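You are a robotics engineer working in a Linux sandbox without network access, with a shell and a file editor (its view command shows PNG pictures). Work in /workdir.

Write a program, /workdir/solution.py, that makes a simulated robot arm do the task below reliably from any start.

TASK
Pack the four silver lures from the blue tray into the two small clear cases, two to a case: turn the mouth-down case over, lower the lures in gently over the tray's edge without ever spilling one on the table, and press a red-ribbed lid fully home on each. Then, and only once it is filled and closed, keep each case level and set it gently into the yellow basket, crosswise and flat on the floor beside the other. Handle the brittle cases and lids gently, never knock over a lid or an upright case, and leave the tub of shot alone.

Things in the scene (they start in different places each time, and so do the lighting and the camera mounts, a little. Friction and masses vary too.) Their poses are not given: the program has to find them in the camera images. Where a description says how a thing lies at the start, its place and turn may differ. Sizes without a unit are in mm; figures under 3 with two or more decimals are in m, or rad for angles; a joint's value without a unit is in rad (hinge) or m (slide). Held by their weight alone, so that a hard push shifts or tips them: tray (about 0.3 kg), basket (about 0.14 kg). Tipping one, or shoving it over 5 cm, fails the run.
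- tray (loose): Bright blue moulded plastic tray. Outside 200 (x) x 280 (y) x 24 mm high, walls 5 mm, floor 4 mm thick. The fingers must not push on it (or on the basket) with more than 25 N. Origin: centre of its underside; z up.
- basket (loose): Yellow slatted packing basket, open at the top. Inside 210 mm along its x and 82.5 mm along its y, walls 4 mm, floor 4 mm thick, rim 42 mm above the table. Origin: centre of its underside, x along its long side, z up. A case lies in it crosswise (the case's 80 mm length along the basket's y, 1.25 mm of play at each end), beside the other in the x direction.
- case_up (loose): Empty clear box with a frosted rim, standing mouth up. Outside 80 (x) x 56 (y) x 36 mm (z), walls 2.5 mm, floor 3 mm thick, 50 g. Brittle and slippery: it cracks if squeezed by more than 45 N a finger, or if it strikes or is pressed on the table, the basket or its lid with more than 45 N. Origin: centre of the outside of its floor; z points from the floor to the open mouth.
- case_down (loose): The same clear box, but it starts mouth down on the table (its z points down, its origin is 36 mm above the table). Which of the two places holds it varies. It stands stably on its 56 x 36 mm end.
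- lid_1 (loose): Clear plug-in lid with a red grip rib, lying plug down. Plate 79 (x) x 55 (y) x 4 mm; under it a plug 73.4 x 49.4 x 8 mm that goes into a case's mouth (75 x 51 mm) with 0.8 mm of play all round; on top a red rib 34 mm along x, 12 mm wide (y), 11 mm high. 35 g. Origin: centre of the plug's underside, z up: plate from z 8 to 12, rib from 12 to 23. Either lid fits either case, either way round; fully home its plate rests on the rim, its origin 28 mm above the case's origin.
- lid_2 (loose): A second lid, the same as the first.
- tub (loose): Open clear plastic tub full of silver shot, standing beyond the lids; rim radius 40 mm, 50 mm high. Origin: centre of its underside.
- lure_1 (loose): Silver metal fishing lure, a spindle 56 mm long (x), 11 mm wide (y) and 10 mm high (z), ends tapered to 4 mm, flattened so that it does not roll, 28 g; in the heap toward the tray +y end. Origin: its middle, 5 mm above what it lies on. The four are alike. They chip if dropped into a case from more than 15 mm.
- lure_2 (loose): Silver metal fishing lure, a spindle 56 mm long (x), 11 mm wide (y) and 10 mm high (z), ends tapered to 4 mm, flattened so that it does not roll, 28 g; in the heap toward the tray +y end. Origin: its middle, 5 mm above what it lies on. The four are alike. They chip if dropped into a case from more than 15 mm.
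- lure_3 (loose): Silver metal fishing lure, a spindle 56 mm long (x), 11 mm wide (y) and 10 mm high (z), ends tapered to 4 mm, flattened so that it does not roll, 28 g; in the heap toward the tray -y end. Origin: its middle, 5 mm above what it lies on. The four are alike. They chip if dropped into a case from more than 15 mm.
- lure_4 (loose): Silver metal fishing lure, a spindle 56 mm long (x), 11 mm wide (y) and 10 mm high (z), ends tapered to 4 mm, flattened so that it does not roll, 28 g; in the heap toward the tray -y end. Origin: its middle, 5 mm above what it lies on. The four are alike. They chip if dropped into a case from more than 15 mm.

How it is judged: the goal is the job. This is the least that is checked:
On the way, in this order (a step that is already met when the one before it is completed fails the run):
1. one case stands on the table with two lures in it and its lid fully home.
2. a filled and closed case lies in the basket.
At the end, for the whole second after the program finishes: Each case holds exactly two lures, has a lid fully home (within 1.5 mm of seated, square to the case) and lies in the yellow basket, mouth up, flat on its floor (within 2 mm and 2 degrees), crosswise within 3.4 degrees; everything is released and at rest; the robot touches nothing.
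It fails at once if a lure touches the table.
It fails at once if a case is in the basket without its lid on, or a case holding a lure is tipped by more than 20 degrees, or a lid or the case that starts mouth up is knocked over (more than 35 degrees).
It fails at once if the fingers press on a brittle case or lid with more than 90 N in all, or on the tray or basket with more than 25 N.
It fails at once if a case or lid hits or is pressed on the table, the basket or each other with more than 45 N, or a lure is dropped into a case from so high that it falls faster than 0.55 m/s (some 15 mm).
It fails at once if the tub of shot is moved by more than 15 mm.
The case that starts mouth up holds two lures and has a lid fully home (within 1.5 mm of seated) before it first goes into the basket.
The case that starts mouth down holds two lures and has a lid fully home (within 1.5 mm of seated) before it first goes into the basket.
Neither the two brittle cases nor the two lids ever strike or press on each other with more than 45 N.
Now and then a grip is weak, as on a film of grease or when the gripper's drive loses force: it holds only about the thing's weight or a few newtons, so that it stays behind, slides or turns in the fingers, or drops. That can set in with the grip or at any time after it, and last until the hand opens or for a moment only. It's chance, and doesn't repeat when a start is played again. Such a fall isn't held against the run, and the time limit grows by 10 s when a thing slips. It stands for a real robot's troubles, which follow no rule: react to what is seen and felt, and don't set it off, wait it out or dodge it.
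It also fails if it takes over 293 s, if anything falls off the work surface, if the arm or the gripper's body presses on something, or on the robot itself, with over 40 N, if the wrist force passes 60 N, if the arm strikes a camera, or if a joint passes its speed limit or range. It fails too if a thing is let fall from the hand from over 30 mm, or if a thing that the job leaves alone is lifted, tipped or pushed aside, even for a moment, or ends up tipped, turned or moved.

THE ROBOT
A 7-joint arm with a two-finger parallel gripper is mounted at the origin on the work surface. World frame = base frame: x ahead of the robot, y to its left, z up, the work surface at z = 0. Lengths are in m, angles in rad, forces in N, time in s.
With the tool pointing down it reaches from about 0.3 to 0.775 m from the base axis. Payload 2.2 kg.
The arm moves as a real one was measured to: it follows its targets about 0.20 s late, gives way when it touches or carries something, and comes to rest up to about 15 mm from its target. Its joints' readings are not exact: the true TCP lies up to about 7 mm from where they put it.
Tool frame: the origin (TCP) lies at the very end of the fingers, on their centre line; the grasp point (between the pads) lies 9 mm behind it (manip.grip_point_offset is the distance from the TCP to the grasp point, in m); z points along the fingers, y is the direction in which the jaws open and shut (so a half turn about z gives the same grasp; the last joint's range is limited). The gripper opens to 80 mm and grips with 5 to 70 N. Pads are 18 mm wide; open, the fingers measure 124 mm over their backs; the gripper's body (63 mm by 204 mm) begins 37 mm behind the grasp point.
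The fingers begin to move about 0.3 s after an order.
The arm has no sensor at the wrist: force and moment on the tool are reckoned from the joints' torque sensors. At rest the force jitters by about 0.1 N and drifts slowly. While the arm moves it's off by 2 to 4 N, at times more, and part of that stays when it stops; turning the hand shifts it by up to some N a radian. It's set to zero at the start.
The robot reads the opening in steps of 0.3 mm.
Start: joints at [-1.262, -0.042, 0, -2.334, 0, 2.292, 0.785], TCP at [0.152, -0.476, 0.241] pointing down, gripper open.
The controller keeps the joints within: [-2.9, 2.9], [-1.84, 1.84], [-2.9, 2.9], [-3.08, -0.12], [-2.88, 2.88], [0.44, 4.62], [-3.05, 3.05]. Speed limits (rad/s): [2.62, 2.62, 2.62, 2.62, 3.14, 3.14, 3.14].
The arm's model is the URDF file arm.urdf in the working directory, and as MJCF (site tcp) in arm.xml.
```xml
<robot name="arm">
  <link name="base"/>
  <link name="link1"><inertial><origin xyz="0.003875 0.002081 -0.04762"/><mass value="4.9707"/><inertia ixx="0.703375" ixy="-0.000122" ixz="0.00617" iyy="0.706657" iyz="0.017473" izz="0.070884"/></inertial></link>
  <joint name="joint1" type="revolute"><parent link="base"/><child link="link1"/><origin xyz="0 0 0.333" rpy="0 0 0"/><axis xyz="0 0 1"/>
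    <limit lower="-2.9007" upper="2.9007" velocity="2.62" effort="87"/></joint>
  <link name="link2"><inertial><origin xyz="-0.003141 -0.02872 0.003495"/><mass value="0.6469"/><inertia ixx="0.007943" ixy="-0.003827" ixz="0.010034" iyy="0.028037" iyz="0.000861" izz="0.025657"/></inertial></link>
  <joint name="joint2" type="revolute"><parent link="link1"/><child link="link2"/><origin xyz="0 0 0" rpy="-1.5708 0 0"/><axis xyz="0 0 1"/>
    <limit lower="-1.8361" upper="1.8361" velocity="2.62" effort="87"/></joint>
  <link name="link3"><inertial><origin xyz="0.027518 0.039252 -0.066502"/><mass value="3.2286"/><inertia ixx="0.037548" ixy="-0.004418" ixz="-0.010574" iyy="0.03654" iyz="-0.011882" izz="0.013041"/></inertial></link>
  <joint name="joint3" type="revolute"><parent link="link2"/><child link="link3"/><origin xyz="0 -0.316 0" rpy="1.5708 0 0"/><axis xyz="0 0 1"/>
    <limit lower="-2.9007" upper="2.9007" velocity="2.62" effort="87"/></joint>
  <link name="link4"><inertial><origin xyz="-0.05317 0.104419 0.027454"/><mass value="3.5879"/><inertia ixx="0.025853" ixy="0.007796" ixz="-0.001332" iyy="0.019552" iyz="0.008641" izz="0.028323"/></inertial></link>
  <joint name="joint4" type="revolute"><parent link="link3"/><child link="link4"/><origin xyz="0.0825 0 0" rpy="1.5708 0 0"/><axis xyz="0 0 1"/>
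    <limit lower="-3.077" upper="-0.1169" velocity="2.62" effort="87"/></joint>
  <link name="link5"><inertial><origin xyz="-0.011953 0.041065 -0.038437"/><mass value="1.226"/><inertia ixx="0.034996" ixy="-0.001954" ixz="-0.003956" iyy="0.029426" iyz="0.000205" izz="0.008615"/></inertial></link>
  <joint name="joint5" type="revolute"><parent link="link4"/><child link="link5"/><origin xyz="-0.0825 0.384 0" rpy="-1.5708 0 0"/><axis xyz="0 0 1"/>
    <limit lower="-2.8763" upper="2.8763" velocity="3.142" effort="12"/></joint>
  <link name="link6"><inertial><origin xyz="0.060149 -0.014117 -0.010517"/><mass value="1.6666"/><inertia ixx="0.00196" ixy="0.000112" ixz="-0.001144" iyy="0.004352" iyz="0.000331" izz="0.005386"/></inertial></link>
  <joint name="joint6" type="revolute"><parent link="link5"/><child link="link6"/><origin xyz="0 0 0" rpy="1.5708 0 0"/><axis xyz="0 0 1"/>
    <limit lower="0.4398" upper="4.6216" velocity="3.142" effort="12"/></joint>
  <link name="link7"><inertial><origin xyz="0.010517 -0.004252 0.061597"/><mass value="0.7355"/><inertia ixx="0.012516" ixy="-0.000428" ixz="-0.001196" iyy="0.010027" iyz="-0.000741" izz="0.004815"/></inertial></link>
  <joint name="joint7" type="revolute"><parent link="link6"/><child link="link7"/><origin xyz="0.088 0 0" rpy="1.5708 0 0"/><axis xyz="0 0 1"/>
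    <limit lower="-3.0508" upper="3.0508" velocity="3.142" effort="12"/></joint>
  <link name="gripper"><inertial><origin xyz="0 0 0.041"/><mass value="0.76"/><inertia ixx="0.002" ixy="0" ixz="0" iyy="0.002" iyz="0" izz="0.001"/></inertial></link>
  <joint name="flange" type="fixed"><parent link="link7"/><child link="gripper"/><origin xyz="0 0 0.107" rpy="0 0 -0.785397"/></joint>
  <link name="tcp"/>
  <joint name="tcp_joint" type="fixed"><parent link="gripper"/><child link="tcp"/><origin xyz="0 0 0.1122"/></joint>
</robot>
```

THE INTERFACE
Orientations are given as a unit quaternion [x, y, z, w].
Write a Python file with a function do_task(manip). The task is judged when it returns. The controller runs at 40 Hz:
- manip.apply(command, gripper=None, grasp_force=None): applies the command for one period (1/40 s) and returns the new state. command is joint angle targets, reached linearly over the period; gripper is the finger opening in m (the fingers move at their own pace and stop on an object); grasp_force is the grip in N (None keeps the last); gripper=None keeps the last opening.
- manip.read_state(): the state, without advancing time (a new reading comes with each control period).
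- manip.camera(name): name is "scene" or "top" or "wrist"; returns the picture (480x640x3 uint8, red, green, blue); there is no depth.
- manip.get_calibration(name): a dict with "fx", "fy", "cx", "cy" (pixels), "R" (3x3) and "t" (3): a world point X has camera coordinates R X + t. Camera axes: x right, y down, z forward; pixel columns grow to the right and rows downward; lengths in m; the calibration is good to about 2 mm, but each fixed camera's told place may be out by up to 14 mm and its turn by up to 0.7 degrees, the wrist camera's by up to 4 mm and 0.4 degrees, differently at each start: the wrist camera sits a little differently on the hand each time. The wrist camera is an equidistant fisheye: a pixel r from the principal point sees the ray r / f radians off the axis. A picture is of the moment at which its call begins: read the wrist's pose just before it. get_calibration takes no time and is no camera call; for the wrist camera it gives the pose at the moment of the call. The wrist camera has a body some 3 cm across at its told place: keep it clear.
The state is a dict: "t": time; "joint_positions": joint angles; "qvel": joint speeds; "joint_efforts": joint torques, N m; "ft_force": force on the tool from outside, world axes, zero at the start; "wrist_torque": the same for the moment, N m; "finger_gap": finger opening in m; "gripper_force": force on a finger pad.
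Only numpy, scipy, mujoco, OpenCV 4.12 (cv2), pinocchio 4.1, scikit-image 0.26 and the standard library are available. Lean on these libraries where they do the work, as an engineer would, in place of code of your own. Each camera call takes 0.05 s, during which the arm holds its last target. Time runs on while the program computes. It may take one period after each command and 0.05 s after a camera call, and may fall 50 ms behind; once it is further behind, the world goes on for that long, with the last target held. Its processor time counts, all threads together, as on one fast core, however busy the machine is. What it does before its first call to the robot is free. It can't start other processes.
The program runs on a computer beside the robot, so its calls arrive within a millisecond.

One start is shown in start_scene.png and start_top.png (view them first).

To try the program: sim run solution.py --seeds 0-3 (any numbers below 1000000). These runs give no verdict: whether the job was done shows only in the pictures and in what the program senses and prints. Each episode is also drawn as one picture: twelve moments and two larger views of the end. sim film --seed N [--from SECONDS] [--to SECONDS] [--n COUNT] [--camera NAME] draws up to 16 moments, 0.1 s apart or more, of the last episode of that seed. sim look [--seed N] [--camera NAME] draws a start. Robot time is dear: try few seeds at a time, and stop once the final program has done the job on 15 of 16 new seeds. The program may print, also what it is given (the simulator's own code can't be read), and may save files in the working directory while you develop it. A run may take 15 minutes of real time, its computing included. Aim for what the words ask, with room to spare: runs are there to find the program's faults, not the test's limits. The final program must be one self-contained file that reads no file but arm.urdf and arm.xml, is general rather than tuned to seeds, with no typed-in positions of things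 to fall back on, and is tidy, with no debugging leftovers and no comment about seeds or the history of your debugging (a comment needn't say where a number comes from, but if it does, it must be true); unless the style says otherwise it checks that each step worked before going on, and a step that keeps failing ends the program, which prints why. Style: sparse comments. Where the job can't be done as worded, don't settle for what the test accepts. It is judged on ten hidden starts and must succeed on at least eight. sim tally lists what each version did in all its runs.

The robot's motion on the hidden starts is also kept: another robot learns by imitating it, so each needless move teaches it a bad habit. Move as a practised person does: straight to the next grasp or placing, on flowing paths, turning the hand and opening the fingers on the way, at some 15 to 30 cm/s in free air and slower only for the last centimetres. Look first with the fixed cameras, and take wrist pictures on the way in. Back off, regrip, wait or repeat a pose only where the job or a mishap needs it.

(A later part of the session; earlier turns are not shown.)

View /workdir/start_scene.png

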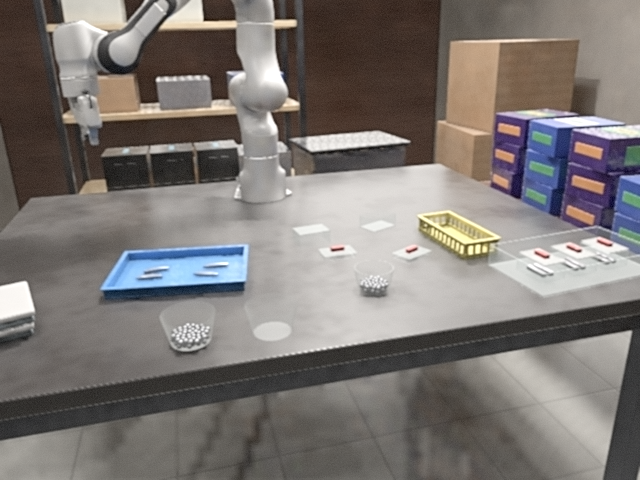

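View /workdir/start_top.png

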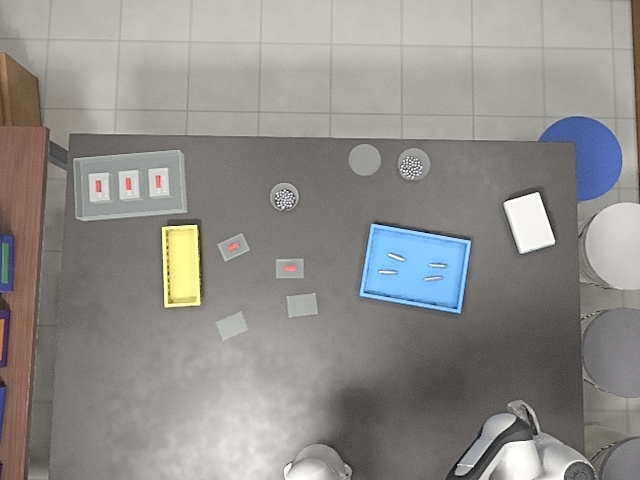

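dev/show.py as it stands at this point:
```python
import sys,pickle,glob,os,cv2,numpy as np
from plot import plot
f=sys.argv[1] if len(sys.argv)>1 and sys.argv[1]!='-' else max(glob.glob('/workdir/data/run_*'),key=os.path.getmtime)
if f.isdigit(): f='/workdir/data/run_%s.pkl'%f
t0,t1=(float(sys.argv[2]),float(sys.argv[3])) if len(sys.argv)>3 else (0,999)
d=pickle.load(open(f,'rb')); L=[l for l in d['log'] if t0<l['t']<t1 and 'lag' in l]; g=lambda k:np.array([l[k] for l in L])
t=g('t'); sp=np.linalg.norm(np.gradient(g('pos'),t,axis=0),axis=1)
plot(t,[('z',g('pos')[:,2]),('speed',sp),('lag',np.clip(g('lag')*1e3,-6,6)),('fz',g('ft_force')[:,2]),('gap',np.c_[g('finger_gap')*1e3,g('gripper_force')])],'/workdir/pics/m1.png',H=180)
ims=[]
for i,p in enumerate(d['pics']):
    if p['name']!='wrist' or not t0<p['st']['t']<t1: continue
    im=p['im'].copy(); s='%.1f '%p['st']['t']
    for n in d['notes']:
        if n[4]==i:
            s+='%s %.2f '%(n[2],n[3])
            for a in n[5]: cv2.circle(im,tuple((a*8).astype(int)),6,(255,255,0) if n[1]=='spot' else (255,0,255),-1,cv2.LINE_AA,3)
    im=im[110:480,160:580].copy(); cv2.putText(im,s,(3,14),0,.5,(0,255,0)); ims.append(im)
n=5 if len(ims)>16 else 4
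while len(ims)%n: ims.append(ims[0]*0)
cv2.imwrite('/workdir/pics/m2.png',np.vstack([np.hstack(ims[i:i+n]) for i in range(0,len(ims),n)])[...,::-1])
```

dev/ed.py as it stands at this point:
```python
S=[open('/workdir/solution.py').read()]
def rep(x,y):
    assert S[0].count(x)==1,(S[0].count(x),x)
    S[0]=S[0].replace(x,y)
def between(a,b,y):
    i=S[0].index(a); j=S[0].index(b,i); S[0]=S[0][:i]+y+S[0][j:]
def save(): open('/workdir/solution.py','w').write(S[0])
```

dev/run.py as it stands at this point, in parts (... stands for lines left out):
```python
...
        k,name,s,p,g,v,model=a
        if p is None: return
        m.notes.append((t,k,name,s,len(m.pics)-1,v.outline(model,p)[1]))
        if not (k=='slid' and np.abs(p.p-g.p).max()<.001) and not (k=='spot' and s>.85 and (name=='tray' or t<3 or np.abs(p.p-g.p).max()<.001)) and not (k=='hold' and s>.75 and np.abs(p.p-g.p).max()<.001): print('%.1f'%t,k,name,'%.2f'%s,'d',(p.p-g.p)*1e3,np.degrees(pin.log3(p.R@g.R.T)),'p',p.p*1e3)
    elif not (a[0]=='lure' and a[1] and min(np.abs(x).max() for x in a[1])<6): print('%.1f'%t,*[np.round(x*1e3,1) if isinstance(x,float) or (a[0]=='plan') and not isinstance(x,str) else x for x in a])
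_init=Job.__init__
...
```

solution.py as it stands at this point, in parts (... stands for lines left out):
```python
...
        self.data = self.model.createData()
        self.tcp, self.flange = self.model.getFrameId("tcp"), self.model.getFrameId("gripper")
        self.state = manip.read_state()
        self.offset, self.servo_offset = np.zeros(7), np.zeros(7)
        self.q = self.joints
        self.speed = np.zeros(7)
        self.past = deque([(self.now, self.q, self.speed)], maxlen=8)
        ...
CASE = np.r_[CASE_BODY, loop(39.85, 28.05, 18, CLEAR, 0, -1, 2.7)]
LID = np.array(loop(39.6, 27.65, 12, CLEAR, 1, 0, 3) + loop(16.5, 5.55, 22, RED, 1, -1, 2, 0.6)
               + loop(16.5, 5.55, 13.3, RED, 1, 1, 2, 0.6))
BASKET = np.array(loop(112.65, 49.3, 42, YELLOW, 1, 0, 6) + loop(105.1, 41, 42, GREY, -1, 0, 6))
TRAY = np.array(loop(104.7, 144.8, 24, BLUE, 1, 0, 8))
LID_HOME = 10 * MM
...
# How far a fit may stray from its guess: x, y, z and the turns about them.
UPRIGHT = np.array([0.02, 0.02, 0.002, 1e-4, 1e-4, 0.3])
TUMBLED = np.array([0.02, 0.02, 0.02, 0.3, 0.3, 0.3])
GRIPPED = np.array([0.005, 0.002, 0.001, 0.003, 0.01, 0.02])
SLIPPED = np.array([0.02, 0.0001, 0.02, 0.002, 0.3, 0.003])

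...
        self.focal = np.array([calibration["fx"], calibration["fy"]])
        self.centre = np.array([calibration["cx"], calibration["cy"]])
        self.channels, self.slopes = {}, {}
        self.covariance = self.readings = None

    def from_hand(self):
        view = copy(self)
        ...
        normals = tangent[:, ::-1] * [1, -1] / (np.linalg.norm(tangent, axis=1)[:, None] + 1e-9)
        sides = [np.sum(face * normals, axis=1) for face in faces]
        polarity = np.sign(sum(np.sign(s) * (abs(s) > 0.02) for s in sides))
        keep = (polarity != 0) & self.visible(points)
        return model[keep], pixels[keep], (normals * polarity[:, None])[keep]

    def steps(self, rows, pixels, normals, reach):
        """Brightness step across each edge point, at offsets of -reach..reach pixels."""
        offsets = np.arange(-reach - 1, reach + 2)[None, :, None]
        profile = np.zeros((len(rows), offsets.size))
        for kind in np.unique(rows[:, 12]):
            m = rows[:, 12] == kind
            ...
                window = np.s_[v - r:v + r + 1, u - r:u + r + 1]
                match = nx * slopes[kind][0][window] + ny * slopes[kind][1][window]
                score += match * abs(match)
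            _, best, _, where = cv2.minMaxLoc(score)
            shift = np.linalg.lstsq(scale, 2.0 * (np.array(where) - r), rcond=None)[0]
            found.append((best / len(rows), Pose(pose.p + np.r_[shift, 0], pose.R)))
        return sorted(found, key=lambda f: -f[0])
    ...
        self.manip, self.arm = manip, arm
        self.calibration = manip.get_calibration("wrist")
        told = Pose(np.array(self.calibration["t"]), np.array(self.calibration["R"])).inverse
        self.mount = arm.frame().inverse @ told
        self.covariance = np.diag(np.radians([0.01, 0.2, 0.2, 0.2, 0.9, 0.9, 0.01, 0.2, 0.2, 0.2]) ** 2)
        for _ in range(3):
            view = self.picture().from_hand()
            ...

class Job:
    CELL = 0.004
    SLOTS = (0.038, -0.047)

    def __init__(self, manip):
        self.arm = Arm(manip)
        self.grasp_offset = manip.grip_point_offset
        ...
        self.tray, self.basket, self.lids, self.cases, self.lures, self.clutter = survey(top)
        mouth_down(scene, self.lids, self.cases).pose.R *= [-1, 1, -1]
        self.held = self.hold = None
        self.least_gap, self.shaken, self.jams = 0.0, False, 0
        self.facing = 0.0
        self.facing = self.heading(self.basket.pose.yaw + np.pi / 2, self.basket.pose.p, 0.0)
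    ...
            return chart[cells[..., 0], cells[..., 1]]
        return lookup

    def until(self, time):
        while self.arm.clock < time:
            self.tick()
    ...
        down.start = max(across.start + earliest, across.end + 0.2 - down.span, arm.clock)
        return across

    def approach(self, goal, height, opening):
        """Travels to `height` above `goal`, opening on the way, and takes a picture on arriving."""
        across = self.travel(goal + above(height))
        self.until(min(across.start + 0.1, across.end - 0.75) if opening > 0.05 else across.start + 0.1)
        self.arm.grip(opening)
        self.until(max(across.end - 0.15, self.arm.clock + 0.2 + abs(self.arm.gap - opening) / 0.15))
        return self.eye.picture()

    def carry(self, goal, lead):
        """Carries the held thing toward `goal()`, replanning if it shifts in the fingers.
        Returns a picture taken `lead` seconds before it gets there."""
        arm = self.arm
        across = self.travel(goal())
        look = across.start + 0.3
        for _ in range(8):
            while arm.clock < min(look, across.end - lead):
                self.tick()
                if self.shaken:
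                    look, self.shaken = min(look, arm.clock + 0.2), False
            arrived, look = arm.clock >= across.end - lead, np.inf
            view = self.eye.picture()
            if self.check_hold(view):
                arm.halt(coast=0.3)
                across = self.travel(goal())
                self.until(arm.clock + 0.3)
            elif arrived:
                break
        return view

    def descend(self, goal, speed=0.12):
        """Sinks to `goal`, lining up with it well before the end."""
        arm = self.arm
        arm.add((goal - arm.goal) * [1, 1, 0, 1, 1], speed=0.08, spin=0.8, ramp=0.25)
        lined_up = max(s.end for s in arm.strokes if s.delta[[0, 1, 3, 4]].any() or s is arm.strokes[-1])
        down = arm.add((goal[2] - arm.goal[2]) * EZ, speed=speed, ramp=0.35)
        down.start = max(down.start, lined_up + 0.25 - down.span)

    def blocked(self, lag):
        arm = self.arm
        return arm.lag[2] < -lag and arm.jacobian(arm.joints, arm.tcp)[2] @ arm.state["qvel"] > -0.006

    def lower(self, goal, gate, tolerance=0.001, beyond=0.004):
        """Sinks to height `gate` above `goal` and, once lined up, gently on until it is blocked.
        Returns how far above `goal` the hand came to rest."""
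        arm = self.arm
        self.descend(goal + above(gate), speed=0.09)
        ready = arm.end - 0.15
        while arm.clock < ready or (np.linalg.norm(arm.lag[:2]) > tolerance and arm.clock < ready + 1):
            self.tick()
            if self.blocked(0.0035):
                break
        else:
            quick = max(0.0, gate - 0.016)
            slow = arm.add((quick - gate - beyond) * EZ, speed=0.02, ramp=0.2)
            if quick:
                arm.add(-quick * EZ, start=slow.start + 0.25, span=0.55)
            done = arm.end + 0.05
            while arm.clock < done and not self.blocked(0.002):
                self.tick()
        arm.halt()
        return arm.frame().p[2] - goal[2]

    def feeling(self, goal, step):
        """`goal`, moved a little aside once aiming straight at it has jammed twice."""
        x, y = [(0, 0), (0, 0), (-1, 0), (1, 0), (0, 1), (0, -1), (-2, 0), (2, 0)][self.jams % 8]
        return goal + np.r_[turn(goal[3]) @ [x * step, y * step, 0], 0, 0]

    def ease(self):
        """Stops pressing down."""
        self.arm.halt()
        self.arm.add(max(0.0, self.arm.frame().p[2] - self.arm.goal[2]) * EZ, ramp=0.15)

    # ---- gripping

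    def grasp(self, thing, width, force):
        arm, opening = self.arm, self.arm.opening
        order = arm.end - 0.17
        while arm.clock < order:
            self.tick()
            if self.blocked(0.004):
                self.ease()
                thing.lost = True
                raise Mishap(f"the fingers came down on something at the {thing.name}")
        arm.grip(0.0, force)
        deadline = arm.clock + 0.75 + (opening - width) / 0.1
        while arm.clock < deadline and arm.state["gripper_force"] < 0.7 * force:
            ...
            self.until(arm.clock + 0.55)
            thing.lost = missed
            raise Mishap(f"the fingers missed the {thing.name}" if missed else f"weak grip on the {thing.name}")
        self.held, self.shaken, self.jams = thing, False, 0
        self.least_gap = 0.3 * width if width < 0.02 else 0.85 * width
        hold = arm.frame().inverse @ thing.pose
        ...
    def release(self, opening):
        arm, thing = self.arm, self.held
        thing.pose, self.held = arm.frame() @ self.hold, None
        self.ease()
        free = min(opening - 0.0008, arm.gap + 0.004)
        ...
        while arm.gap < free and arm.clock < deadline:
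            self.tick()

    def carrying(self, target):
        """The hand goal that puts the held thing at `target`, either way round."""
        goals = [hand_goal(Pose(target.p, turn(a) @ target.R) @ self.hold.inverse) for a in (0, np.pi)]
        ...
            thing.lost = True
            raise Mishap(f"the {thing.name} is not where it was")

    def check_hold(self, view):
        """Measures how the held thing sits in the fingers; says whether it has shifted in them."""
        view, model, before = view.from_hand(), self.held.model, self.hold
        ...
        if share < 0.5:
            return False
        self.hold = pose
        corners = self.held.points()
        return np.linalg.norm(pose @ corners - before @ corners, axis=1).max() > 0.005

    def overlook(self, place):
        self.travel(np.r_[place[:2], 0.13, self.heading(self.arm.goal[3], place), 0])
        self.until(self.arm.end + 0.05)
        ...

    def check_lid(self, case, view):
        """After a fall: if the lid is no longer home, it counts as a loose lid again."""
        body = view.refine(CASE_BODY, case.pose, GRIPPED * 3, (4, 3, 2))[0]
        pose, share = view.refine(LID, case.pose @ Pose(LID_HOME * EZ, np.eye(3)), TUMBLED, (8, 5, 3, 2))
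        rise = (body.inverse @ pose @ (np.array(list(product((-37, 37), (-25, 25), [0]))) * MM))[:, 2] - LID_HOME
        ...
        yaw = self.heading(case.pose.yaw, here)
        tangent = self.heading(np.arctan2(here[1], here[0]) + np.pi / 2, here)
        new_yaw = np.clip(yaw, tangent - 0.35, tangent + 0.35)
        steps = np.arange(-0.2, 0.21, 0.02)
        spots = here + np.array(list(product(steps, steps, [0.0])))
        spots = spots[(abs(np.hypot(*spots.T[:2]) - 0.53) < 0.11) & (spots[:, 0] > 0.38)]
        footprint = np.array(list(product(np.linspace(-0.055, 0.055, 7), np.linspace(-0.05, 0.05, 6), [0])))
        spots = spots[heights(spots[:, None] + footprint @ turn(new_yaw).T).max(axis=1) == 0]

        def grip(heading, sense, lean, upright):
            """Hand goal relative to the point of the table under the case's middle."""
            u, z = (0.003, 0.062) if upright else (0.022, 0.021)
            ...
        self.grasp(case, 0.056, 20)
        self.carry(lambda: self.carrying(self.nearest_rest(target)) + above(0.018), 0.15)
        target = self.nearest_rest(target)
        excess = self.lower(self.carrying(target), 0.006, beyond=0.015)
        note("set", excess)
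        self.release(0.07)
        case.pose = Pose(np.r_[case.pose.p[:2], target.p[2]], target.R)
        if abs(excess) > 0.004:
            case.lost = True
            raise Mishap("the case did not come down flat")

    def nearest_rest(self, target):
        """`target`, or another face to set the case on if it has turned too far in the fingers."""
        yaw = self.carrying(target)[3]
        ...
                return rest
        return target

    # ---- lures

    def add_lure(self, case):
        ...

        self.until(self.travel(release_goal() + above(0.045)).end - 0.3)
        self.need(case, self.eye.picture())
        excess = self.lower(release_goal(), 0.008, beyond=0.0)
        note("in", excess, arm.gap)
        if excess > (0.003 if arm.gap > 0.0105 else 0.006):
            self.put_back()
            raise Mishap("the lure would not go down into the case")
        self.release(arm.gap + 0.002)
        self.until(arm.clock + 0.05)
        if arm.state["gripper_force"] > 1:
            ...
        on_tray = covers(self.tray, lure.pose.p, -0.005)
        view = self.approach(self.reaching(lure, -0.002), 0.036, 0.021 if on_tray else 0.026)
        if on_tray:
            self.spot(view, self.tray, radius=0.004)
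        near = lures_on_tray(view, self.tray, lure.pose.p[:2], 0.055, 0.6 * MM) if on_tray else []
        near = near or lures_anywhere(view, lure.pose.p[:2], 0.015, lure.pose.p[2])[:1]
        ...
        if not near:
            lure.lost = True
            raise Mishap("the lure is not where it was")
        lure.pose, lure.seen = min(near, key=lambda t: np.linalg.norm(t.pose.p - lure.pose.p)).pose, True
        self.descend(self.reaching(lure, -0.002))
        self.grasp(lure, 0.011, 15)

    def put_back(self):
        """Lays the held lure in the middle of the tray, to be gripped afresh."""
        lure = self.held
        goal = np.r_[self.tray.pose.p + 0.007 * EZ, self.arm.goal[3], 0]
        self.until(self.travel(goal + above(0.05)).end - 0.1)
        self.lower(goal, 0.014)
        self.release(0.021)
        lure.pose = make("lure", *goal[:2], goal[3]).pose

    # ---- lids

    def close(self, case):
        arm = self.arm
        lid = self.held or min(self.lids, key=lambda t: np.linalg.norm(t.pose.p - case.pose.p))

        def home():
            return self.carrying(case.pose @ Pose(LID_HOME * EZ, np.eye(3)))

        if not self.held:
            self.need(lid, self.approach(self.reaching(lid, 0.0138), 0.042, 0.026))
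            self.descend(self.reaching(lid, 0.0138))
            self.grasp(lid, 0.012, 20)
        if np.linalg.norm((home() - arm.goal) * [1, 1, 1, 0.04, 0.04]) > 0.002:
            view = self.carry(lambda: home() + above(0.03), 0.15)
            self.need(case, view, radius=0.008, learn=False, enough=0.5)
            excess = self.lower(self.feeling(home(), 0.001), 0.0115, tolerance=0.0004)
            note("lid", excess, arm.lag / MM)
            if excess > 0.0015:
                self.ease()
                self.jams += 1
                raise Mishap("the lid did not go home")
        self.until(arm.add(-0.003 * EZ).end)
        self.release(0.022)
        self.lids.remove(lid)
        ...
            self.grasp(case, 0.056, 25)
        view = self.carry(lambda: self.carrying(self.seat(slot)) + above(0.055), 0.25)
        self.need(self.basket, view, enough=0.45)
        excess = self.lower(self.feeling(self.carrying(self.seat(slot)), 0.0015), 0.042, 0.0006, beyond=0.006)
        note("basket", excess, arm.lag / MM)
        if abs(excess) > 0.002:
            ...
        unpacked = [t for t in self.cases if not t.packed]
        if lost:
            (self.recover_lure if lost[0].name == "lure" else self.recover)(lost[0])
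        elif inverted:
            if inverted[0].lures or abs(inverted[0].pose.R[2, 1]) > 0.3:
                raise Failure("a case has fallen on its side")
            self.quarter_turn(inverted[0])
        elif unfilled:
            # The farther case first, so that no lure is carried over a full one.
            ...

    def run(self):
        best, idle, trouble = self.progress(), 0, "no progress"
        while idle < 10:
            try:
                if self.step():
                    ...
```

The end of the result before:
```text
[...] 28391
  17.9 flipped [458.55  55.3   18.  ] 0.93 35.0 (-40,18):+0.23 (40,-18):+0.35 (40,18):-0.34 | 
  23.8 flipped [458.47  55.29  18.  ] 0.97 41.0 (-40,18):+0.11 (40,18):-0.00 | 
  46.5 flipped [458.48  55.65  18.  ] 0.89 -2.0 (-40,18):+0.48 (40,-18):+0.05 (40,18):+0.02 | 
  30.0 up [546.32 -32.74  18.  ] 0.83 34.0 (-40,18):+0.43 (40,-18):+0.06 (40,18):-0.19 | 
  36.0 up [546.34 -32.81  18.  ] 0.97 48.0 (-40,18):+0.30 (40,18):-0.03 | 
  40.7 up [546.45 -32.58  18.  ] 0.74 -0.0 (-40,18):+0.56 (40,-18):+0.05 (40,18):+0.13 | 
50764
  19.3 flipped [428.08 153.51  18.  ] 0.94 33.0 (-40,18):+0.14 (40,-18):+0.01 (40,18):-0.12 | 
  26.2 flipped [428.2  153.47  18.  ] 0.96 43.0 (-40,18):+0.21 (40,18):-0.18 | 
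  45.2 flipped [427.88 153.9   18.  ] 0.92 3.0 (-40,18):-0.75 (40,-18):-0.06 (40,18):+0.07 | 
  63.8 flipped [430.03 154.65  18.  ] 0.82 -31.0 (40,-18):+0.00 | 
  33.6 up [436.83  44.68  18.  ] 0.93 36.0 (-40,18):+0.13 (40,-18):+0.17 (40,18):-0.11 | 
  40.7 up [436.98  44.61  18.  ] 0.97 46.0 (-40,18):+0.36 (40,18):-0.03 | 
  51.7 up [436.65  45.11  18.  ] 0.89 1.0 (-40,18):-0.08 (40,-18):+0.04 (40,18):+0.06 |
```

```bash
cd /workdir; python3 dev/show.py 28391 14 41.5
```

View /workdir/pics/m2.png

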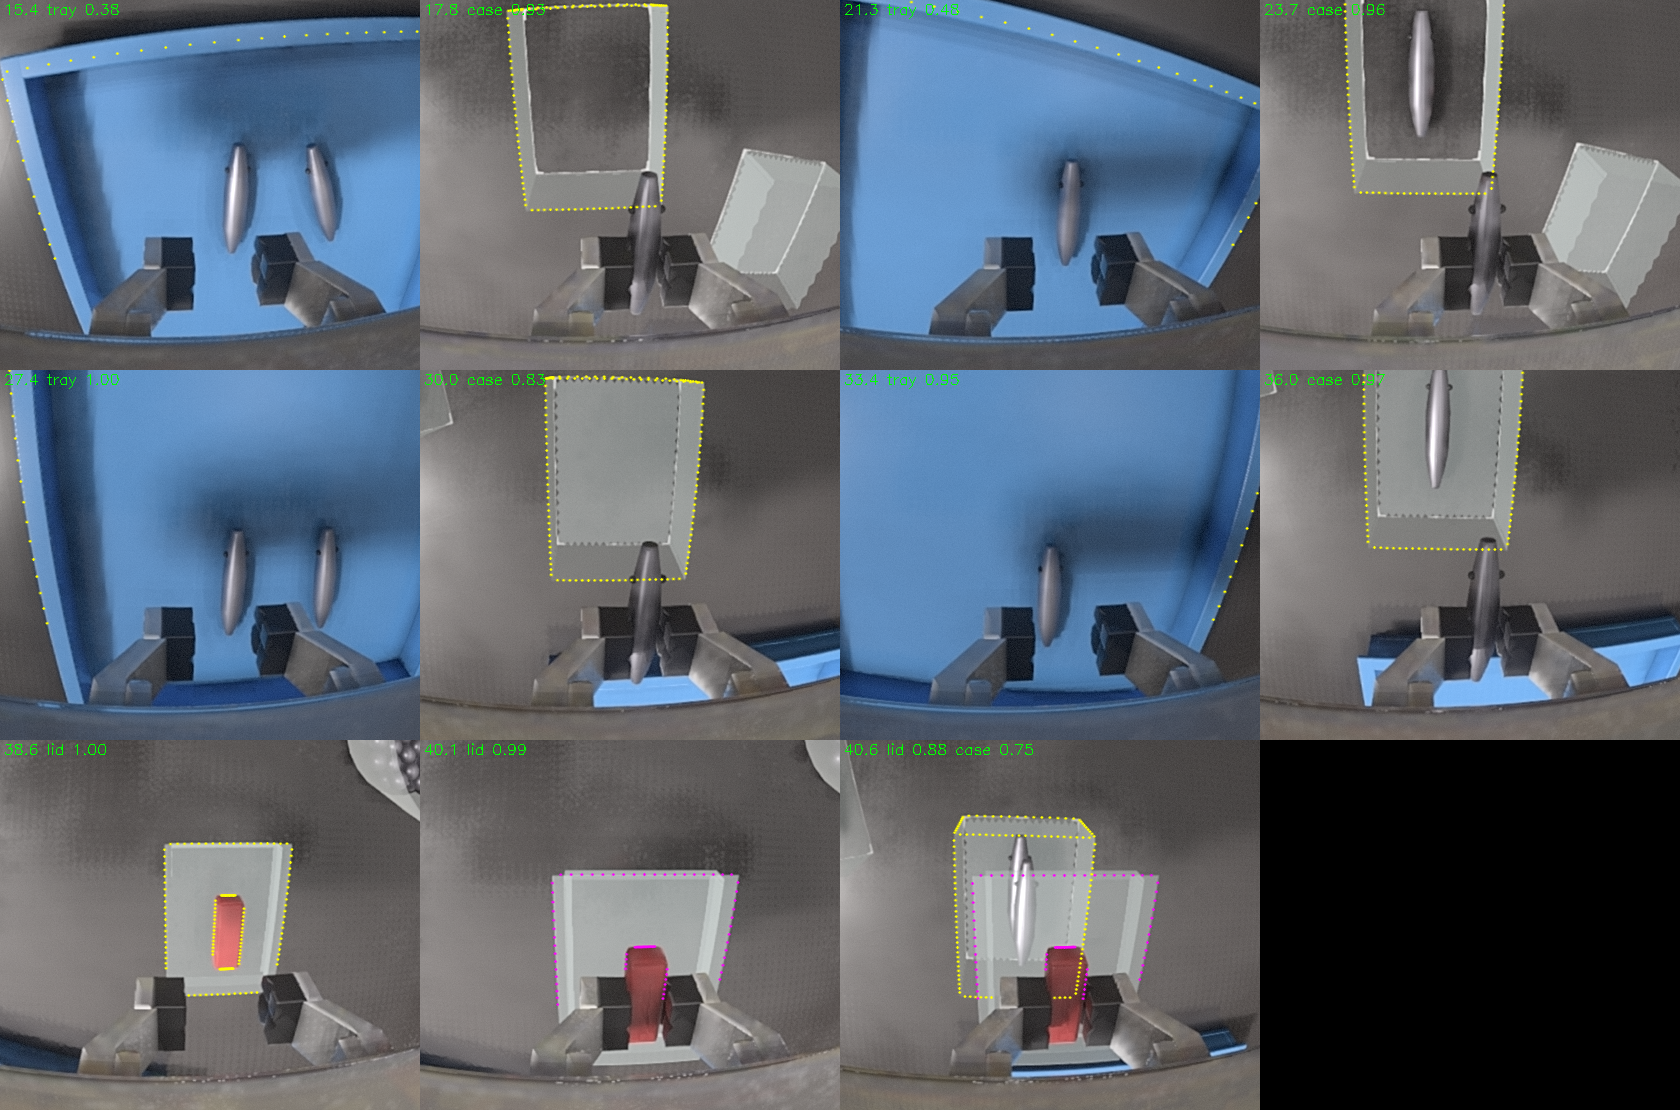

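```bash
cd /workdir/dev; python3 - <<'E'
from ed import *
rep("        self.offset, self.servo_offset = np.zeros(7), np.zeros(7)\n","        self.offset, self.servo_offset = self.USUAL_OFFSET.copy(), self.USUAL_OFFSET.copy()\n")
rep("    SAG = 2.0\n","    USUAL_OFFSET = np.radians([0, 0.15, 0.05, -0.13, 1.4, -0.4, 0])\n    SAG = 2.0\n")
rep("self.mount = arm.frame().inverse @ told",'self.mount = arm.frame(np.array(arm.state["joint_positions"])).inverse @ told')
rep("[0.01, 0.2, 0.2, 0.2, 0.9, 0.9, 0.01, 0.2, 0.2, 0.2]","[0.01, 0.15, 0.15, 0.15, 0.5, 0.5, 0.01, 0.2, 0.2, 0.2]")
rep("GRIPPED = np.array([0.005, 0.002, 0.001, 0.003, 0.01, 0.02])","GRIPPED = np.array([0.002, 0.001, 0.0002, 0.001, 0.002, 0.005])")
rep("body = view.refine(CASE_BODY, case.pose, GRIPPED * 3, (4, 3, 2))[0]","body = view.refine(CASE_BODY, case.pose, TUMBLED / 20, (4, 3, 2))[0]")
# edge masking, gentle search
rep("        self.covariance = self.readings = None\n","        self.covariance = self.readings = self.confusing = None\n")
rep("        keep = (polarity != 0) & self.visible(points)\n","""        keep = (polarity != 0) & self.visible(points)
        if self.confusing is not None:
            others, across = self.confusing
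            apart = pixels[:, None] - others
            near = (abs(np.sum(apart * across, axis=2)) < 4) & (np.linalg.norm(apart, axis=2) < 9)
            keep &= ~np.any(near & (abs(normals @ across.T) > 0.9), axis=1)
""")
rep("            _, best, _, where = cv2.minMaxLoc(score)\n","""            far = np.linspace(-1, 1, 2 * r + 1, dtype=np.float32) ** 2
            _, best, _, where = cv2.minMaxLoc(score * (1 - 0.05 * (far + far[:, None])))
""")
rep("BASKET = np.array(","PLUG = np.array(loop(36.7, 24.5, -0.5, CLEAR, 0, 1) + loop(36.7, 24.5, 8.3, CLEAR, 0, -1))\nBASKET = np.array(")
rep("self.spot(view, self.tray, radius=0.004)","self.spot(view, self.tray)")
rep("""        lure.pose, lure.seen = min(near, key=lambda t: np.linalg.norm(t.pose.p - lure.pose.p)).pose, True
""","""        pose = min(near, key=lambda t: np.linalg.norm(t.pose.p - lure.pose.p)).pose
        for other in self.lures:
            if other is not lure and not other.seen and not lure.seen:
                other.pose = Pose(other.pose.p + pose.p - lure.pose.p, other.pose.R)
        lure.pose, lure.seen = pose, True
""")
between("    def approach(","    def descend(",'''    def approach(self, goal, height, opening):
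        """Travels to `height` above `goal`, opening on the way, and takes a picture on arriving."""
        arm = self.arm
        across = self.travel(goal + above(height))
        self.until(across.start + (0.1 if opening < 0.05 or arm.gap > 0.05 else 0.0))
        arm.grip(opening)
        self.until(max(across.end - 0.15, arm.end - 0.4))
        patience = arm.clock + 1.2
        while abs(arm.gap - opening) > 0.008 and arm.clock < patience:
            self.tick()
        return self.eye.picture()

    def carry(self, goal, lead):
        """Carries the held thing toward `goal()`, replanning if it shifts in the fingers.
        Returns a picture taken `lead` seconds before it gets there."""
        arm = self.arm
        across = self.travel(goal())
        look = across.start + 0.25
        for _ in range(8):
            while arm.clock < min(look, max(across.end - lead, arm.end - 0.5)):
                self.tick()
                if self.shaken:
                    look, self.shaken = min(look, arm.clock + 0.2), False
            arrived, look = arm.clock < look, np.inf
            view = self.eye.picture()
            if self.shifted(view):
                arm.halt(coast=0.3)
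                across = self.travel(goal())
                self.until(arm.clock + 0.3)
            elif arrived:
                break
        return view

''')
rep("def descend(self, goal, speed=0.12):","def descend(self, goal, speed=0.1):")
between("    def blocked(","    def feeling(",'''    def blocked(self, lag):
        arm = self.arm
        sinking = -arm.jacobian(arm.joints, arm.tcp)[2] @ arm.state["qvel"]
        return -arm.lag[2] > (lag if sinking < 0.008 else lag + 0.0035)

    def sink(self, time, lag):
        """Follows the path until `time`; returns False if the hand is held up on the way."""
        while self.arm.clock < time:
            self.tick()
            if self.blocked(lag):
                self.arm.halt()
                return False
        return True

    def lower(self, goal, gate, tolerance=0.001, beyond=0.004):
        """Sinks to height `gate` above `goal` and, once lined up, gently on until it is blocked.
        On a long way down it speeds up once the held thing is safely through the opening."""
        arm = self.arm
        self.descend(goal + above(gate), speed=0.09)
        free = self.sink(arm.end - 0.15, 0.0035)
        patience = arm.clock + 1.0
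        while free and np.linalg.norm(arm.lag[:2]) > tolerance and arm.clock < patience:
            free = self.sink(arm.clock + DT / 2, 0.0035)
        if not free:
            return
        quick = max(0.0, gate - 0.025)
        slow = arm.add((quick - gate - beyond) * EZ, speed=0.02, ramp=0.2)
        if quick:
            if not self.sink(slow.start + 0.6, 0.0016) or self.shifted(self.eye.picture()):
                return arm.halt()
            arm.add(-quick * EZ, span=0.5)
        self.sink(arm.end + 0.05, 0.0016)
        arm.halt()

    def proud(self, target):
        """How far the held thing, as it now sits in the fingers, stands above `target` at worst."""
        self.shifted(self.eye.picture())
        corners = self.held.points()
        errors = (self.arm.frame() @ self.hold @ corners - target @ corners)[:, 2]
        note("proud", errors.min(), errors.max(), self.arm.lag / MM)
        return errors.max()

''')
rep('''        order = arm.end - 0.17
        while arm.clock < order:
            self.tick()
            if self.blocked(0.004):
                self.ease()
                thing.lost = True
                raise Mishap(f"the fingers came down on something at the {thing.name}")
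''','''        if not self.sink(arm.end - 0.17, 0.004):
            self.ease()
            thing.lost = True
            raise Mishap(f"the fingers came down on something at the {thing.name}")
''')
rep("self.held, self.shaken, self.jams = thing, False, 0","self.held, self.shaken, self.jams, self.measured = thing, False, 0, False")
rep("self.least_gap, self.shaken, self.jams = 0.0, False, 0","self.least_gap, self.shaken, self.jams, self.measured = 0.0, False, 0, False")
between("    def check_hold(","    def overlook(",'''    def shifted(self, view):
        """Measures how the held thing sits in the fingers; says whether it has moved in them."""
        view, thing, before = view.from_hand(), self.held, self.hold
        model, corners = thing.model, thing.points()

        def moved(pose):
            return np.linalg.norm(pose @ corners - before @ corners, axis=1).max()

        pose, share = view.refine(model, before, GRIPPED, (4, 3, 2))
        rib = model[model[:, 12] == RED]
        if len(rib):
            rib_pose, rib_share = view.refine(rib, before, GRIPPED * [1, 1, 0.1, 0.1, 0.1, 0.1], (4, 2))
            steady = rib_share > 0.6 and moved(rib_pose) < (0.0007 if self.measured else 0.002)
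            steady &= self.measured or share > 0.6
        else:
            steady = share > 0.65
        note("hold", thing.name, share, pose, before, view, model)
        if steady:
            if not self.measured and share > 0.75:
                self.hold, self.measured = pose, True
            return False
        pivot = Pose(-self.grasp_offset * EZ, np.eye(3))
        pitches = range(-96, 97, 6) if model is CASE else range(-32, 33, 4)
        guesses = [Pose(pivot.p + z * EZ, turn(0, pitch)) @ pivot.inverse @ before
                   for z in (0, 0.005, 0.01, 0.016) for pitch in np.radians(pitches)]
        fits = [view.refine(model, Pose(guess.p * [1, 0, 1], guess.R), SLIPPED, (5, 3, 2))
                for guess in [before] + [g for _, g in view.search(model, guesses, 0.012)[:6]]]
        rough = max(fits, key=lambda f: f[1])[0]
        fits += [view.refine(model, Pose(rough.p + dx * EX, rough.R), SLIPPED, (3, 2, 2))
                 for dx in (-0.0015, 0.0015)]
        best, best_share = max(fits, key=lambda f: f[1])
        note("slid", thing.name, best_share, best, before, view, model)
        if best_share < 0.55:
            self.jams = self.MOST_JAMS
            raise Mishap(f"cannot tell how the {thing.name} sits in the fingers")
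        if best_share > share + 0.05 or moved(best) < 0.003:
            pose = best
        self.hold, self.measured = pose, True
        if model is not CASE and abs(pose.R[0, 2]) > 0.25:
            self.jams = self.MOST_JAMS
            raise Mishap(f"the {thing.name} has turned too far in the fingers")
        return moved(pose) > 0.003

''')
rep("    SLOTS = (0.038, -0.047)\n","    SLOTS = (0.038, -0.047)\n    MOST_JAMS = 4\n")
between("    def feeling(","    def ease(",'''    def feeling(self, goal, step):
        """`goal`, moved a little aside once aiming straight at it has jammed twice."""
        return goal + np.r_[step * (0, 0, -1, 1)[self.jams] * along(goal[3]), 0, 0]

''')
# free places and put back
between("        steps = np.arange(-0.2, 0.21, 0.02)","        def grip(heading","        spots = self.free_places(here, new_yaw, case)\n\n")
rep('''    def until(self, time):''','''    def free_places(self, near, yaw, thing):
        """Places around `near`, in easy reach, where a case or a lid can be put down and gripped."""
        steps = np.arange(-0.24, 0.25, 0.02)
        spots = near * [1, 1, 0] + np.array(list(product(steps, steps, [0.0])))
        spots = spots[(abs(np.hypot(*spots.T[:2]) - 0.53) < 0.11) & (spots[:, 0] > 0.38)]
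        footprint = np.array(list(product(np.linspace(-0.055, 0.055, 7), np.linspace(-0.05, 0.05, 6), [0])))
        return spots[self.heights(thing)(spots[:, None] + footprint @ turn(yaw).T).max(axis=1) == 0]

    def until(self, time):''')
between("    def put_back(self):","    # ---- lids","")
rep('''    def carrying(self, target):''','''    def put_back(self):
        """Sets the held thing down, a lure in the tray and anything else on the table, to grip it afresh."""
        arm, thing = self.arm, self.held
        yaw = arm.goal[3]
        if thing.name == "lure":
            target = Pose(self.tray.pose.p + 0.009 * EZ, turn(yaw))
        else:
            places = self.free_places(arm.goal[:3], yaw, thing)
            if not len(places):
                raise Failure(f"no room to set the {thing.name} down")
            place = min(places, key=lambda p: np.linalg.norm(p - arm.goal[:3]))
            target = Pose(place - thing.low[2] * MM * EZ, turn(yaw))
            if thing.model is CASE:
                target = self.nearest_rest(Pose(target.p, (arm.frame() @ self.hold).R), level=True)
        goal = self.carrying(target)
        self.until(self.travel(goal + above(0.04)).end - 0.1)
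        self.lower(goal, 0.022, beyond=0.012)
        self.release(arm.gap + 0.012)
        thing.lost = True

    def carrying(self, target):''')
rep('''        excess = self.lower(self.carrying(target), 0.006, beyond=0.015)
        note("set", excess)
''','''        self.lower(self.carrying(target), 0.006, beyond=0.015)
        excess = arm.frame().p[2] - self.carrying(target)[2]
        note("set", excess)
''')
between("    def nearest_rest(","    # ---- lures",'''    def nearest_rest(self, target, level=False):
        """`target`, or another face to set the case on if it has turned too far in the fingers."""
        yaw = self.carrying(target)[3]
        pitch = wrap(np.arctan2(target.R[:, 2] @ along(yaw), target.R[2, 2]), np.pi / 2) * level
        heights = self.heights(margin=0.004)
        for quarters in (0, 1, -1, 2):
            R = turn(yaw, quarters * np.pi / 2 - pitch) @ turn(-yaw) @ target.R
            rest = Pose(np.r_[target.p[:2], 0.018 if abs(R[2, 2]) > 0.5 else 0.04], R)
            goal = self.carrying(rest)
            swept = (hand_pose(goal) @ hand_points(0.07, self.eye.mount.p))[16:]
            if abs(goal[4]) < 1.2 and np.min(swept[:, 2] - heights(swept)) > 0:
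                return rest
        raise Failure("no way to set the case down")

''')
rep('''        excess = self.lower(release_goal(), 0.008, beyond=0.0)
        note("in", excess, arm.gap)
        if excess > (0.003 if arm.gap > 0.0105 else 0.006):
            self.put_back()
''','''        self.lower(release_goal(), 0.008, beyond=0.0)
        excess = arm.frame().p[2] - release_goal()[2]
        note("in", excess, arm.gap)
        if excess > (0.005 if arm.gap > 0.0105 else 0.008):
            self.jams += self.MOST_JAMS / 2
''')
between("        def home():","        self.until(arm.add(-0.003 * EZ).end)",'''        def home():
            return case.pose @ Pose(LID_HOME * EZ, np.eye(3))

        if not self.held:
            self.need(lid, self.approach(self.reaching(lid, 0.0138), 0.042, 0.026))
            self.descend(self.reaching(lid, 0.0138))
            self.grasp(lid, 0.012, 20)
        if self.jams or np.linalg.norm((self.carrying(home()) - arm.goal) * [1, 1, 1, 0.04, 0.04]) > 0.002:
            view = self.carry(lambda: self.carrying(home()) + above(0.03), 0.15)
            view.confusing = view.outline(np.r_[LID, PLUG], view.hand @ self.hold)[1:]
            self.need(case, view, radius=0.008, learn=False, enough=0.5)
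            self.lower(self.feeling(self.carrying(home()), 0.001), 0.0115, tolerance=0.0004)
        if self.proud(home()) > 0.0018:
            self.ease()
            self.jams += 1
            raise Mishap("the lid did not go home")
''')
between("        excess = self.lower(self.feeling(self.carrying(self.seat","            self.ease()",'''        self.lower(self.feeling(self.carrying(self.seat(slot)), 0.0015), 0.042, 0.0006, beyond=0.008)
        if self.proud(self.seat(slot)) > 0.003:
''')
rep('''        if lost:
            (self''','''        if self.held and self.jams >= self.MOST_JAMS:
            self.put_back()
        elif lost:
            (self''')
rep("        elif inverted:\n","        elif inverted:\n            if self.held:\n                return self.put_back()\n")
rep("while idle < 10:","while idle < 14:")
rep("""        corners = self.held.points()
        errors = (self.arm.frame() @ self.hold @ corners - target @ corners)[:, 2]
""","""        corners = self.held.points()
        errors = (self.arm.frame() @ self.hold @ corners - target @ corners)[:, 2]
""")
save()
E
cd ..; sed -i "s/(k=='hold' and s>.75 and np.abs(p.p-g.p).max()<.001)/(k=='hold' and s>.55 and np.abs(p.p-g.p).max()<.001)/" dev/run.py;  sim run dev/run.py --seeds 2,5,6,7 | cut -c1-200 | head -230
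```

```text
seed 2: ran (67.71 s, 0.38 s of it while the program computed)
  peaks (forces smoothed over 0.04 s; joint_speed as a share of its limit): {'wrist_N': 8.65, 'joint_speed': 0.62}
  printed:
    0.4 plan 15.0 1305.1 [ 487.9   48.    13.8 1703.3  610.9] [490.1  31.1  40. ]
    3.1 spot case 0.95 d [-11.6  -2.6   0.7] [ 0.  -0.   1.6] p [478.5  28.5  18.7]
    6.8 set 1.0
    7.2 plan 15.0 1703.7 [ 477.8   23.6   55.8 1703.3  785.4] [477.4  26.8  18. ]
    8.7 spot case 0.69 d [-0.1 -2.   0. ] [-0.   0.   0.4] p [477.3  24.8  40. ]
    12.4 set -0.8
    17.4 spot case 0.78 d [ 0.8  1.4 -0.5] [0.  0.  0.8] p [515.3 204.4  17.5]
    18.6 in -0.1 10.5
    25.8 in 0.3 10.8
    31.8 spot case 0.74 d [ 1.7 -0.2 -0.6] [0. 0. 0.] p [479.8  24.6  17.4]
    33.0 in 0.0 10.8
    39.7 in 0.7 10.8
    41.2 spot lid 0.85 d [ 0.1 -1.1  0.3] [-0.  -0.  -0.5] p [ 589.8 -100.7    0.3]
    44.7 proud -0.2 -0.0 [-0.9  0.1 -2. ]
    50.7 proud 0.0 0.1 [-0.6 -0.2 -1.7]
    52.1 spot case 0.81 d [ 0.2 -0.1 -0. ] [-0. -0.  0.] p [516.9 204.3  18. ]
    54.4 spot basket 0.88 d [-1.  -1.4 -0.2] [ 0.  -0.  -0.3] p [546.2 458.5  -0.2]
    56.9 proud 0.6 0.7 [-0.4 -0.2 -1.8]
    65.0 proud 0.7 0.8 [-0.3 -0.2 -1.9]
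    66.3 final case 0.85 d [ 0.9 -0.1 -2. ] [ 0.9 -0.3 -0. ] p [500.7 463.3  20.5]
    66.3 final case 0.89 d [ 1.9 -0.7 -2.3] [ 0.8 -1.   0.4] p [586.4 453.6  20.2]
    offsets [0.0, 0.14, 0.02, -0.16, 1.6, -0.53, -0.0]
    saved /workdir/data/run_5039.pkl
seed 5: ran (67.57 s, 0.49 s of it while the program computed)
  peaks (forces smoothed over 0.04 s; joint_speed as a share of its limit): {'wrist_N': 9.61, 'joint_speed': 0.71}
  printed:
    0.4 plan 15.0 1750.8 [ 449.   -44.6   13.8 1789.5  610.9] [432.7 -61.2  40. ]
    3.1 spot case 0.85 d [ 3.3 -0.6  0.6] [ 0.  -0.   0.8] p [456.  -61.7  18.6]
    7.1 set 0.5
    7.5 plan 15.0 2516.9 [ 435.2  -68.2   58.  1786.5 1099.6] [434.2 -63.4  18. ]
    9.8 spot case 0.83 d [-0.9 -1.9 -0. ] [-0.   0.  -1.4] p [433.3 -65.3  40. ]
    14.0 set -0.3
    18.3 spot case 0.95 d [-4.8  2.4 -0.9] [0.  0.  0.5] p [430.3 218.3  17.1]
    19.6 in 0.0 10.8
    26.1 in 0.3 10.8
    31.3 spot case 0.93 d [ 2.  -1.2 -0.8] [ 0.   0.  -0.1] p [436.1 -66.9  17.2]
    32.5 in 0.0 10.8
    38.2 in 0.3 10.8
    40.2 spot lid 0.96 d [ 2.8 -0.5  0.1] [-0.   0.   0.5] p [679.3  55.5   0.1]
    44.0 proud -0.7 -0.4 [-0.9  0.1 -1.6]
    46.8 spot lid 1.00 d [-2.   1.2  0.5] [-0.   0.   0.3] p [654.6 273.5   0.5]
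    50.6 proud -0.3 -0.1 [-0.7 -0.2 -1.9]
    54.0 spot basket 0.90 d [-2.9 -0.7  0.2] [0.  0.  0.2] p [447.4 419.9   0.2]
    55.5 hold case 0.54 d [ 0.1 -0.1  0. ] [-0.  0. -0.] p [-0.1  0.2 -0.9]
    56.4 hold case 0.54 d [ 0.  -0.2  0.1] [ 0. -0. -0.] p [-0.1  0.1 -0.8]
    56.4 proud 0.2 0.3 [-0.3 -0.3 -1.9]
    62.6 hold case 0.55 d [-0.   0.2  0. ] [ 0. -0.  0.] p [-0.3  0.5 -0.6]
    63.9 hold case 0.54 d [-0. -0.  0.] [ 0. -0. -0.] p [-0.3  0.3 -0.6]
    64.8 hold case 0.52 d [-0.1  0.2  0. ] [ 0.  0. -0.] p [-0.3  0.5 -0.7]
    64.8 proud 0.8 1.0 [-0.4 -0.4 -2. ]
    66.1 final case 0.76 d [ 0.4  0.1 -1.8] [ 0.9  0.  -0.1] p [402.1 424.9  20.5]
    66.1 final case 0.71 d [ 0.2  0.1 -1.7] [1.3 0.5 0.2] p [486.3 415.5  20.5]
    offsets [0.0, 0.12, 0.0, -0.17, 1.52, -0.49, -0.0]
    saved /workdir/data/run_26658.pkl
seed 6: ran (81.62 s, 1.24 s of it while the program computed)
  peaks (forces smoothed over 0.04 s; joint_speed as a share of its limit): {'wrist_N': 8.24, 'joint_speed': 0.7}
  printed:
    0.4 plan 15.0 1370.9 [ 508.5  111.6   13.2 2007.4  471.2] [516.1  95.3  40. ]
    3.3 spot case 0.93 d [4.1 7.4 0.7] [ 0.  -0.   0.2] p [520.2 102.7  18.7]
    7.1 set 0.3
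    7.4 plan 15.0 1490.7 [ 521.2   99.1   55.8 2007.4  785.4] [499.8 122.   18. ]
    9.0 spot case 0.69 d [ 0.  -0.7  0. ] [-0.   0.  -0.3] p [519.8 101.3  40. ]
    12.5 set -0.5
    17.9 spot case 0.84 d [ 3.6  2.2 -0.6] [-0.   0.   0.1] p [585.9 301.5  17.4]
    19.1 in -0.1 10.8
    25.3 spot case 0.84 d [-0.  -0.1 -0.2] [-0.   0.  -0.1] p [587.2 301.9  17.8]
    26.5 in 0.8 10.8
    29.9 streaks [(0.51, array([ 494., -308.,    9.]))]
    32.8 spot case 0.93 d [ 2.4  0.3 -0.4] [ 0.  -0.   0.2] p [503.2 121.7  17.6]
    34.0 in -0.0 10.8
    39.7 spot case 0.76 d [-0.  -0.2 -0.8] [ 0.  -0.  -0.1] p [503.1 121.2  17.2]
    40.6 in 6.3 10.5
    40.6 s: the lure would not go down into the case
    41.9 in 6.1 10.5
    41.9 s: the lure would not go down into the case
    47.0 streaks [(0.27, array([ 416., -285.,    6.])), (0.26, array([ 416., -259.,    6.])), (0.7, array([ 522., -253.,    6.])), (0.27, array([ 422., -214.,    6.])), (0.29, array([ 423., -194.,    
    51.4 in 0.6 10.8
    52.8 spot lid 1.00 d [ 0.1 -3.1  0.8] [-0.  -0.  -0.6] p [619.3 160.9   0.8]
    56.0 proud 0.2 0.3 [-0.7 -0.1 -1.9]
    57.9 spot lid 1.00 d [-1.  -0.5  0.5] [-0.  -0.  -0.6] p [664.1  49.    0.5]
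    60.4 spot case 0.80 d [-1.1 -0.2 -0. ] [ 0.  -0.   0.1] p [586.9 302.   18. ]
    61.9 proud 0.3 0.4 [-0.5  0.  -2. ]
    64.7 hold case 0.24 d [-0.6  0.9  0. ] [ 0. -0.  0.] p [-0.7  0.9 -0.5]
    64.8 slid case 1.00 d [-7.4 -0.  19.5] [-0.   0.7 -0. ] p [-7.6 -0.  18.9]
    64.8 s: the case slipped out of the fingers
    66.1 recover case 0.91 d [  0.2 -28.1  -0.8] [-0.5  1.1  2. ] p [590.1 304.1  17.9]
    66.1 rise [-0.5  0.2  0.   0.8] 900.7
    69.2 spot basket 0.94 d [ 2.9  2.2 -0. ] [ 0.  -0.  -0.6] p [549.2 466.8  -0. ]
    71.5 proud 0.3 0.4 [-0.4 -0.  -1.6]
    78.9 proud 1.0 1.1 [-0.6 -0.  -1.8]
    80.2 final case 0.81 d [ 1.   2.  -0.6] [ 3.2  0.1 -0.2] p [502.8 471.2  22.1]
    80.2 final case 0.75 d [0.6 2.2 0.2] [ 2.2 -0.2  0.7] p [587.6 467.6  22.6]
    offsets [0.0, 0.14, 0.1, -0.14, 1.57, -0.33, -0.0]
    saved /workdir/data/run_7898.pkl
seed 7: ran (63.78 s, 0.38 s of it while the program computed)
  peaks (forces smoothed over 0.04 s; joint_speed as a share of its limit): {'wrist_N': 8.32, 'joint_speed': 0.62}
  printed:
    0.4 plan 3.6 1986.4 [ 534.5  100.2   13.2 1735.9 -471.2] [551.5  57.9  40. ]
    2.1 spot case 0.69 d [-2.2  2.3 -0.3] [-0.   0.  -0.5] p [455.8  11.8  17.7]
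    3.1 spot case 0.93 d [-0.  -1.6  2.3] [-0.  -0.  -0.8] p [530.3 119.7  20.3]
    6.9 set 1.1
    7.2 plan 15.0 1977.0 [ 549.2   64.    57.  1735.9 -959.9] [409.9 119.9  18. ]
    12.9 set -0.2
    18.7 in -0.0 10.8
    24.8 in 0.5 10.8
    29.7 spot case 0.81 d [-0.7  0.  -0.6] [ 0. -0.  0.] p [456.   12.9  17.4]
    30.9 in -0.1 10.8
    36.6 in 3.6 10.8
    38.4 spot lid 0.92 d [1.1 0.8 0.2] [-0.   0.  -0.2] p [674.2  38.8   0.2]
    42.4 proud -0.5 -0.3 [-0.8  0.  -1.7]
    44.5 spot lid 0.99 d [1.1 0.4 0.3] [-0.   0.  -0.4] p [641.5 175.4   0.3]
    48.4 hold lid 0.46 d [ 0.8  0.6 -0. ] [-0.  0.  0.] p [ 0.8  0.4 14. ]
    48.4 slid lid 0.70 d [-0.3  0.2 -1.4] [ 0.   0.2 -0. ] p [-0.4  0.  12.6]
    48.4 proud -0.9 -0.5 [-0.5 -0.1 -1.6]
    49.7 spot case 0.93 d [-4.6 -0.6 -0. ] [-0.  -0.   0.1] p [409.3 119.1  18. ]
    51.9 spot basket 0.81 d [ 0.5  1.7 -0.2] [-0.   0.  -0.7] p [518.9 293.9  -0.2]
    54.2 proud 0.5 0.6 [-0.5 -0.1 -1.6]
    56.4 spot case 0.78 d [0.4 0.2 0. ] [0.  0.  0.6] p [458.6  13.7  18. ]
    58.9 spot basket 0.84 d [-0.1 -0.3 -1.1] [ 0. -0.  0.] p [518.9 293.7  -1.1]
    61.1 proud 0.8 0.9 [-0.5 -0.4 -2. ]
    62.4 final case 0.67 d [ 0.6  1.9 -0.5] [ 2.8 -0.9  0.9] p [558.1 298.8  21.8]
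    62.4 final case 0.71 d [0.3 2.2 0.3] [ 2.4  0.6 -0.6] p [473.  292.9  22.5]
    offsets [0.0, 0.17, 0.06, -0.12, 1.54, -0.35, 0.0]
    saved /workdir/data/run_12088.pkl
seed 2 drawn, picture: /workdir/pics/film_31_2.png
seed 5 drawn, picture: /workdir/pics/film_31_5.png
seed 6 drawn, picture: /workdir/pics/film_31_6.png
seed 7 drawn, picture: /workdir/pics/film_31_7.png
4 run
```

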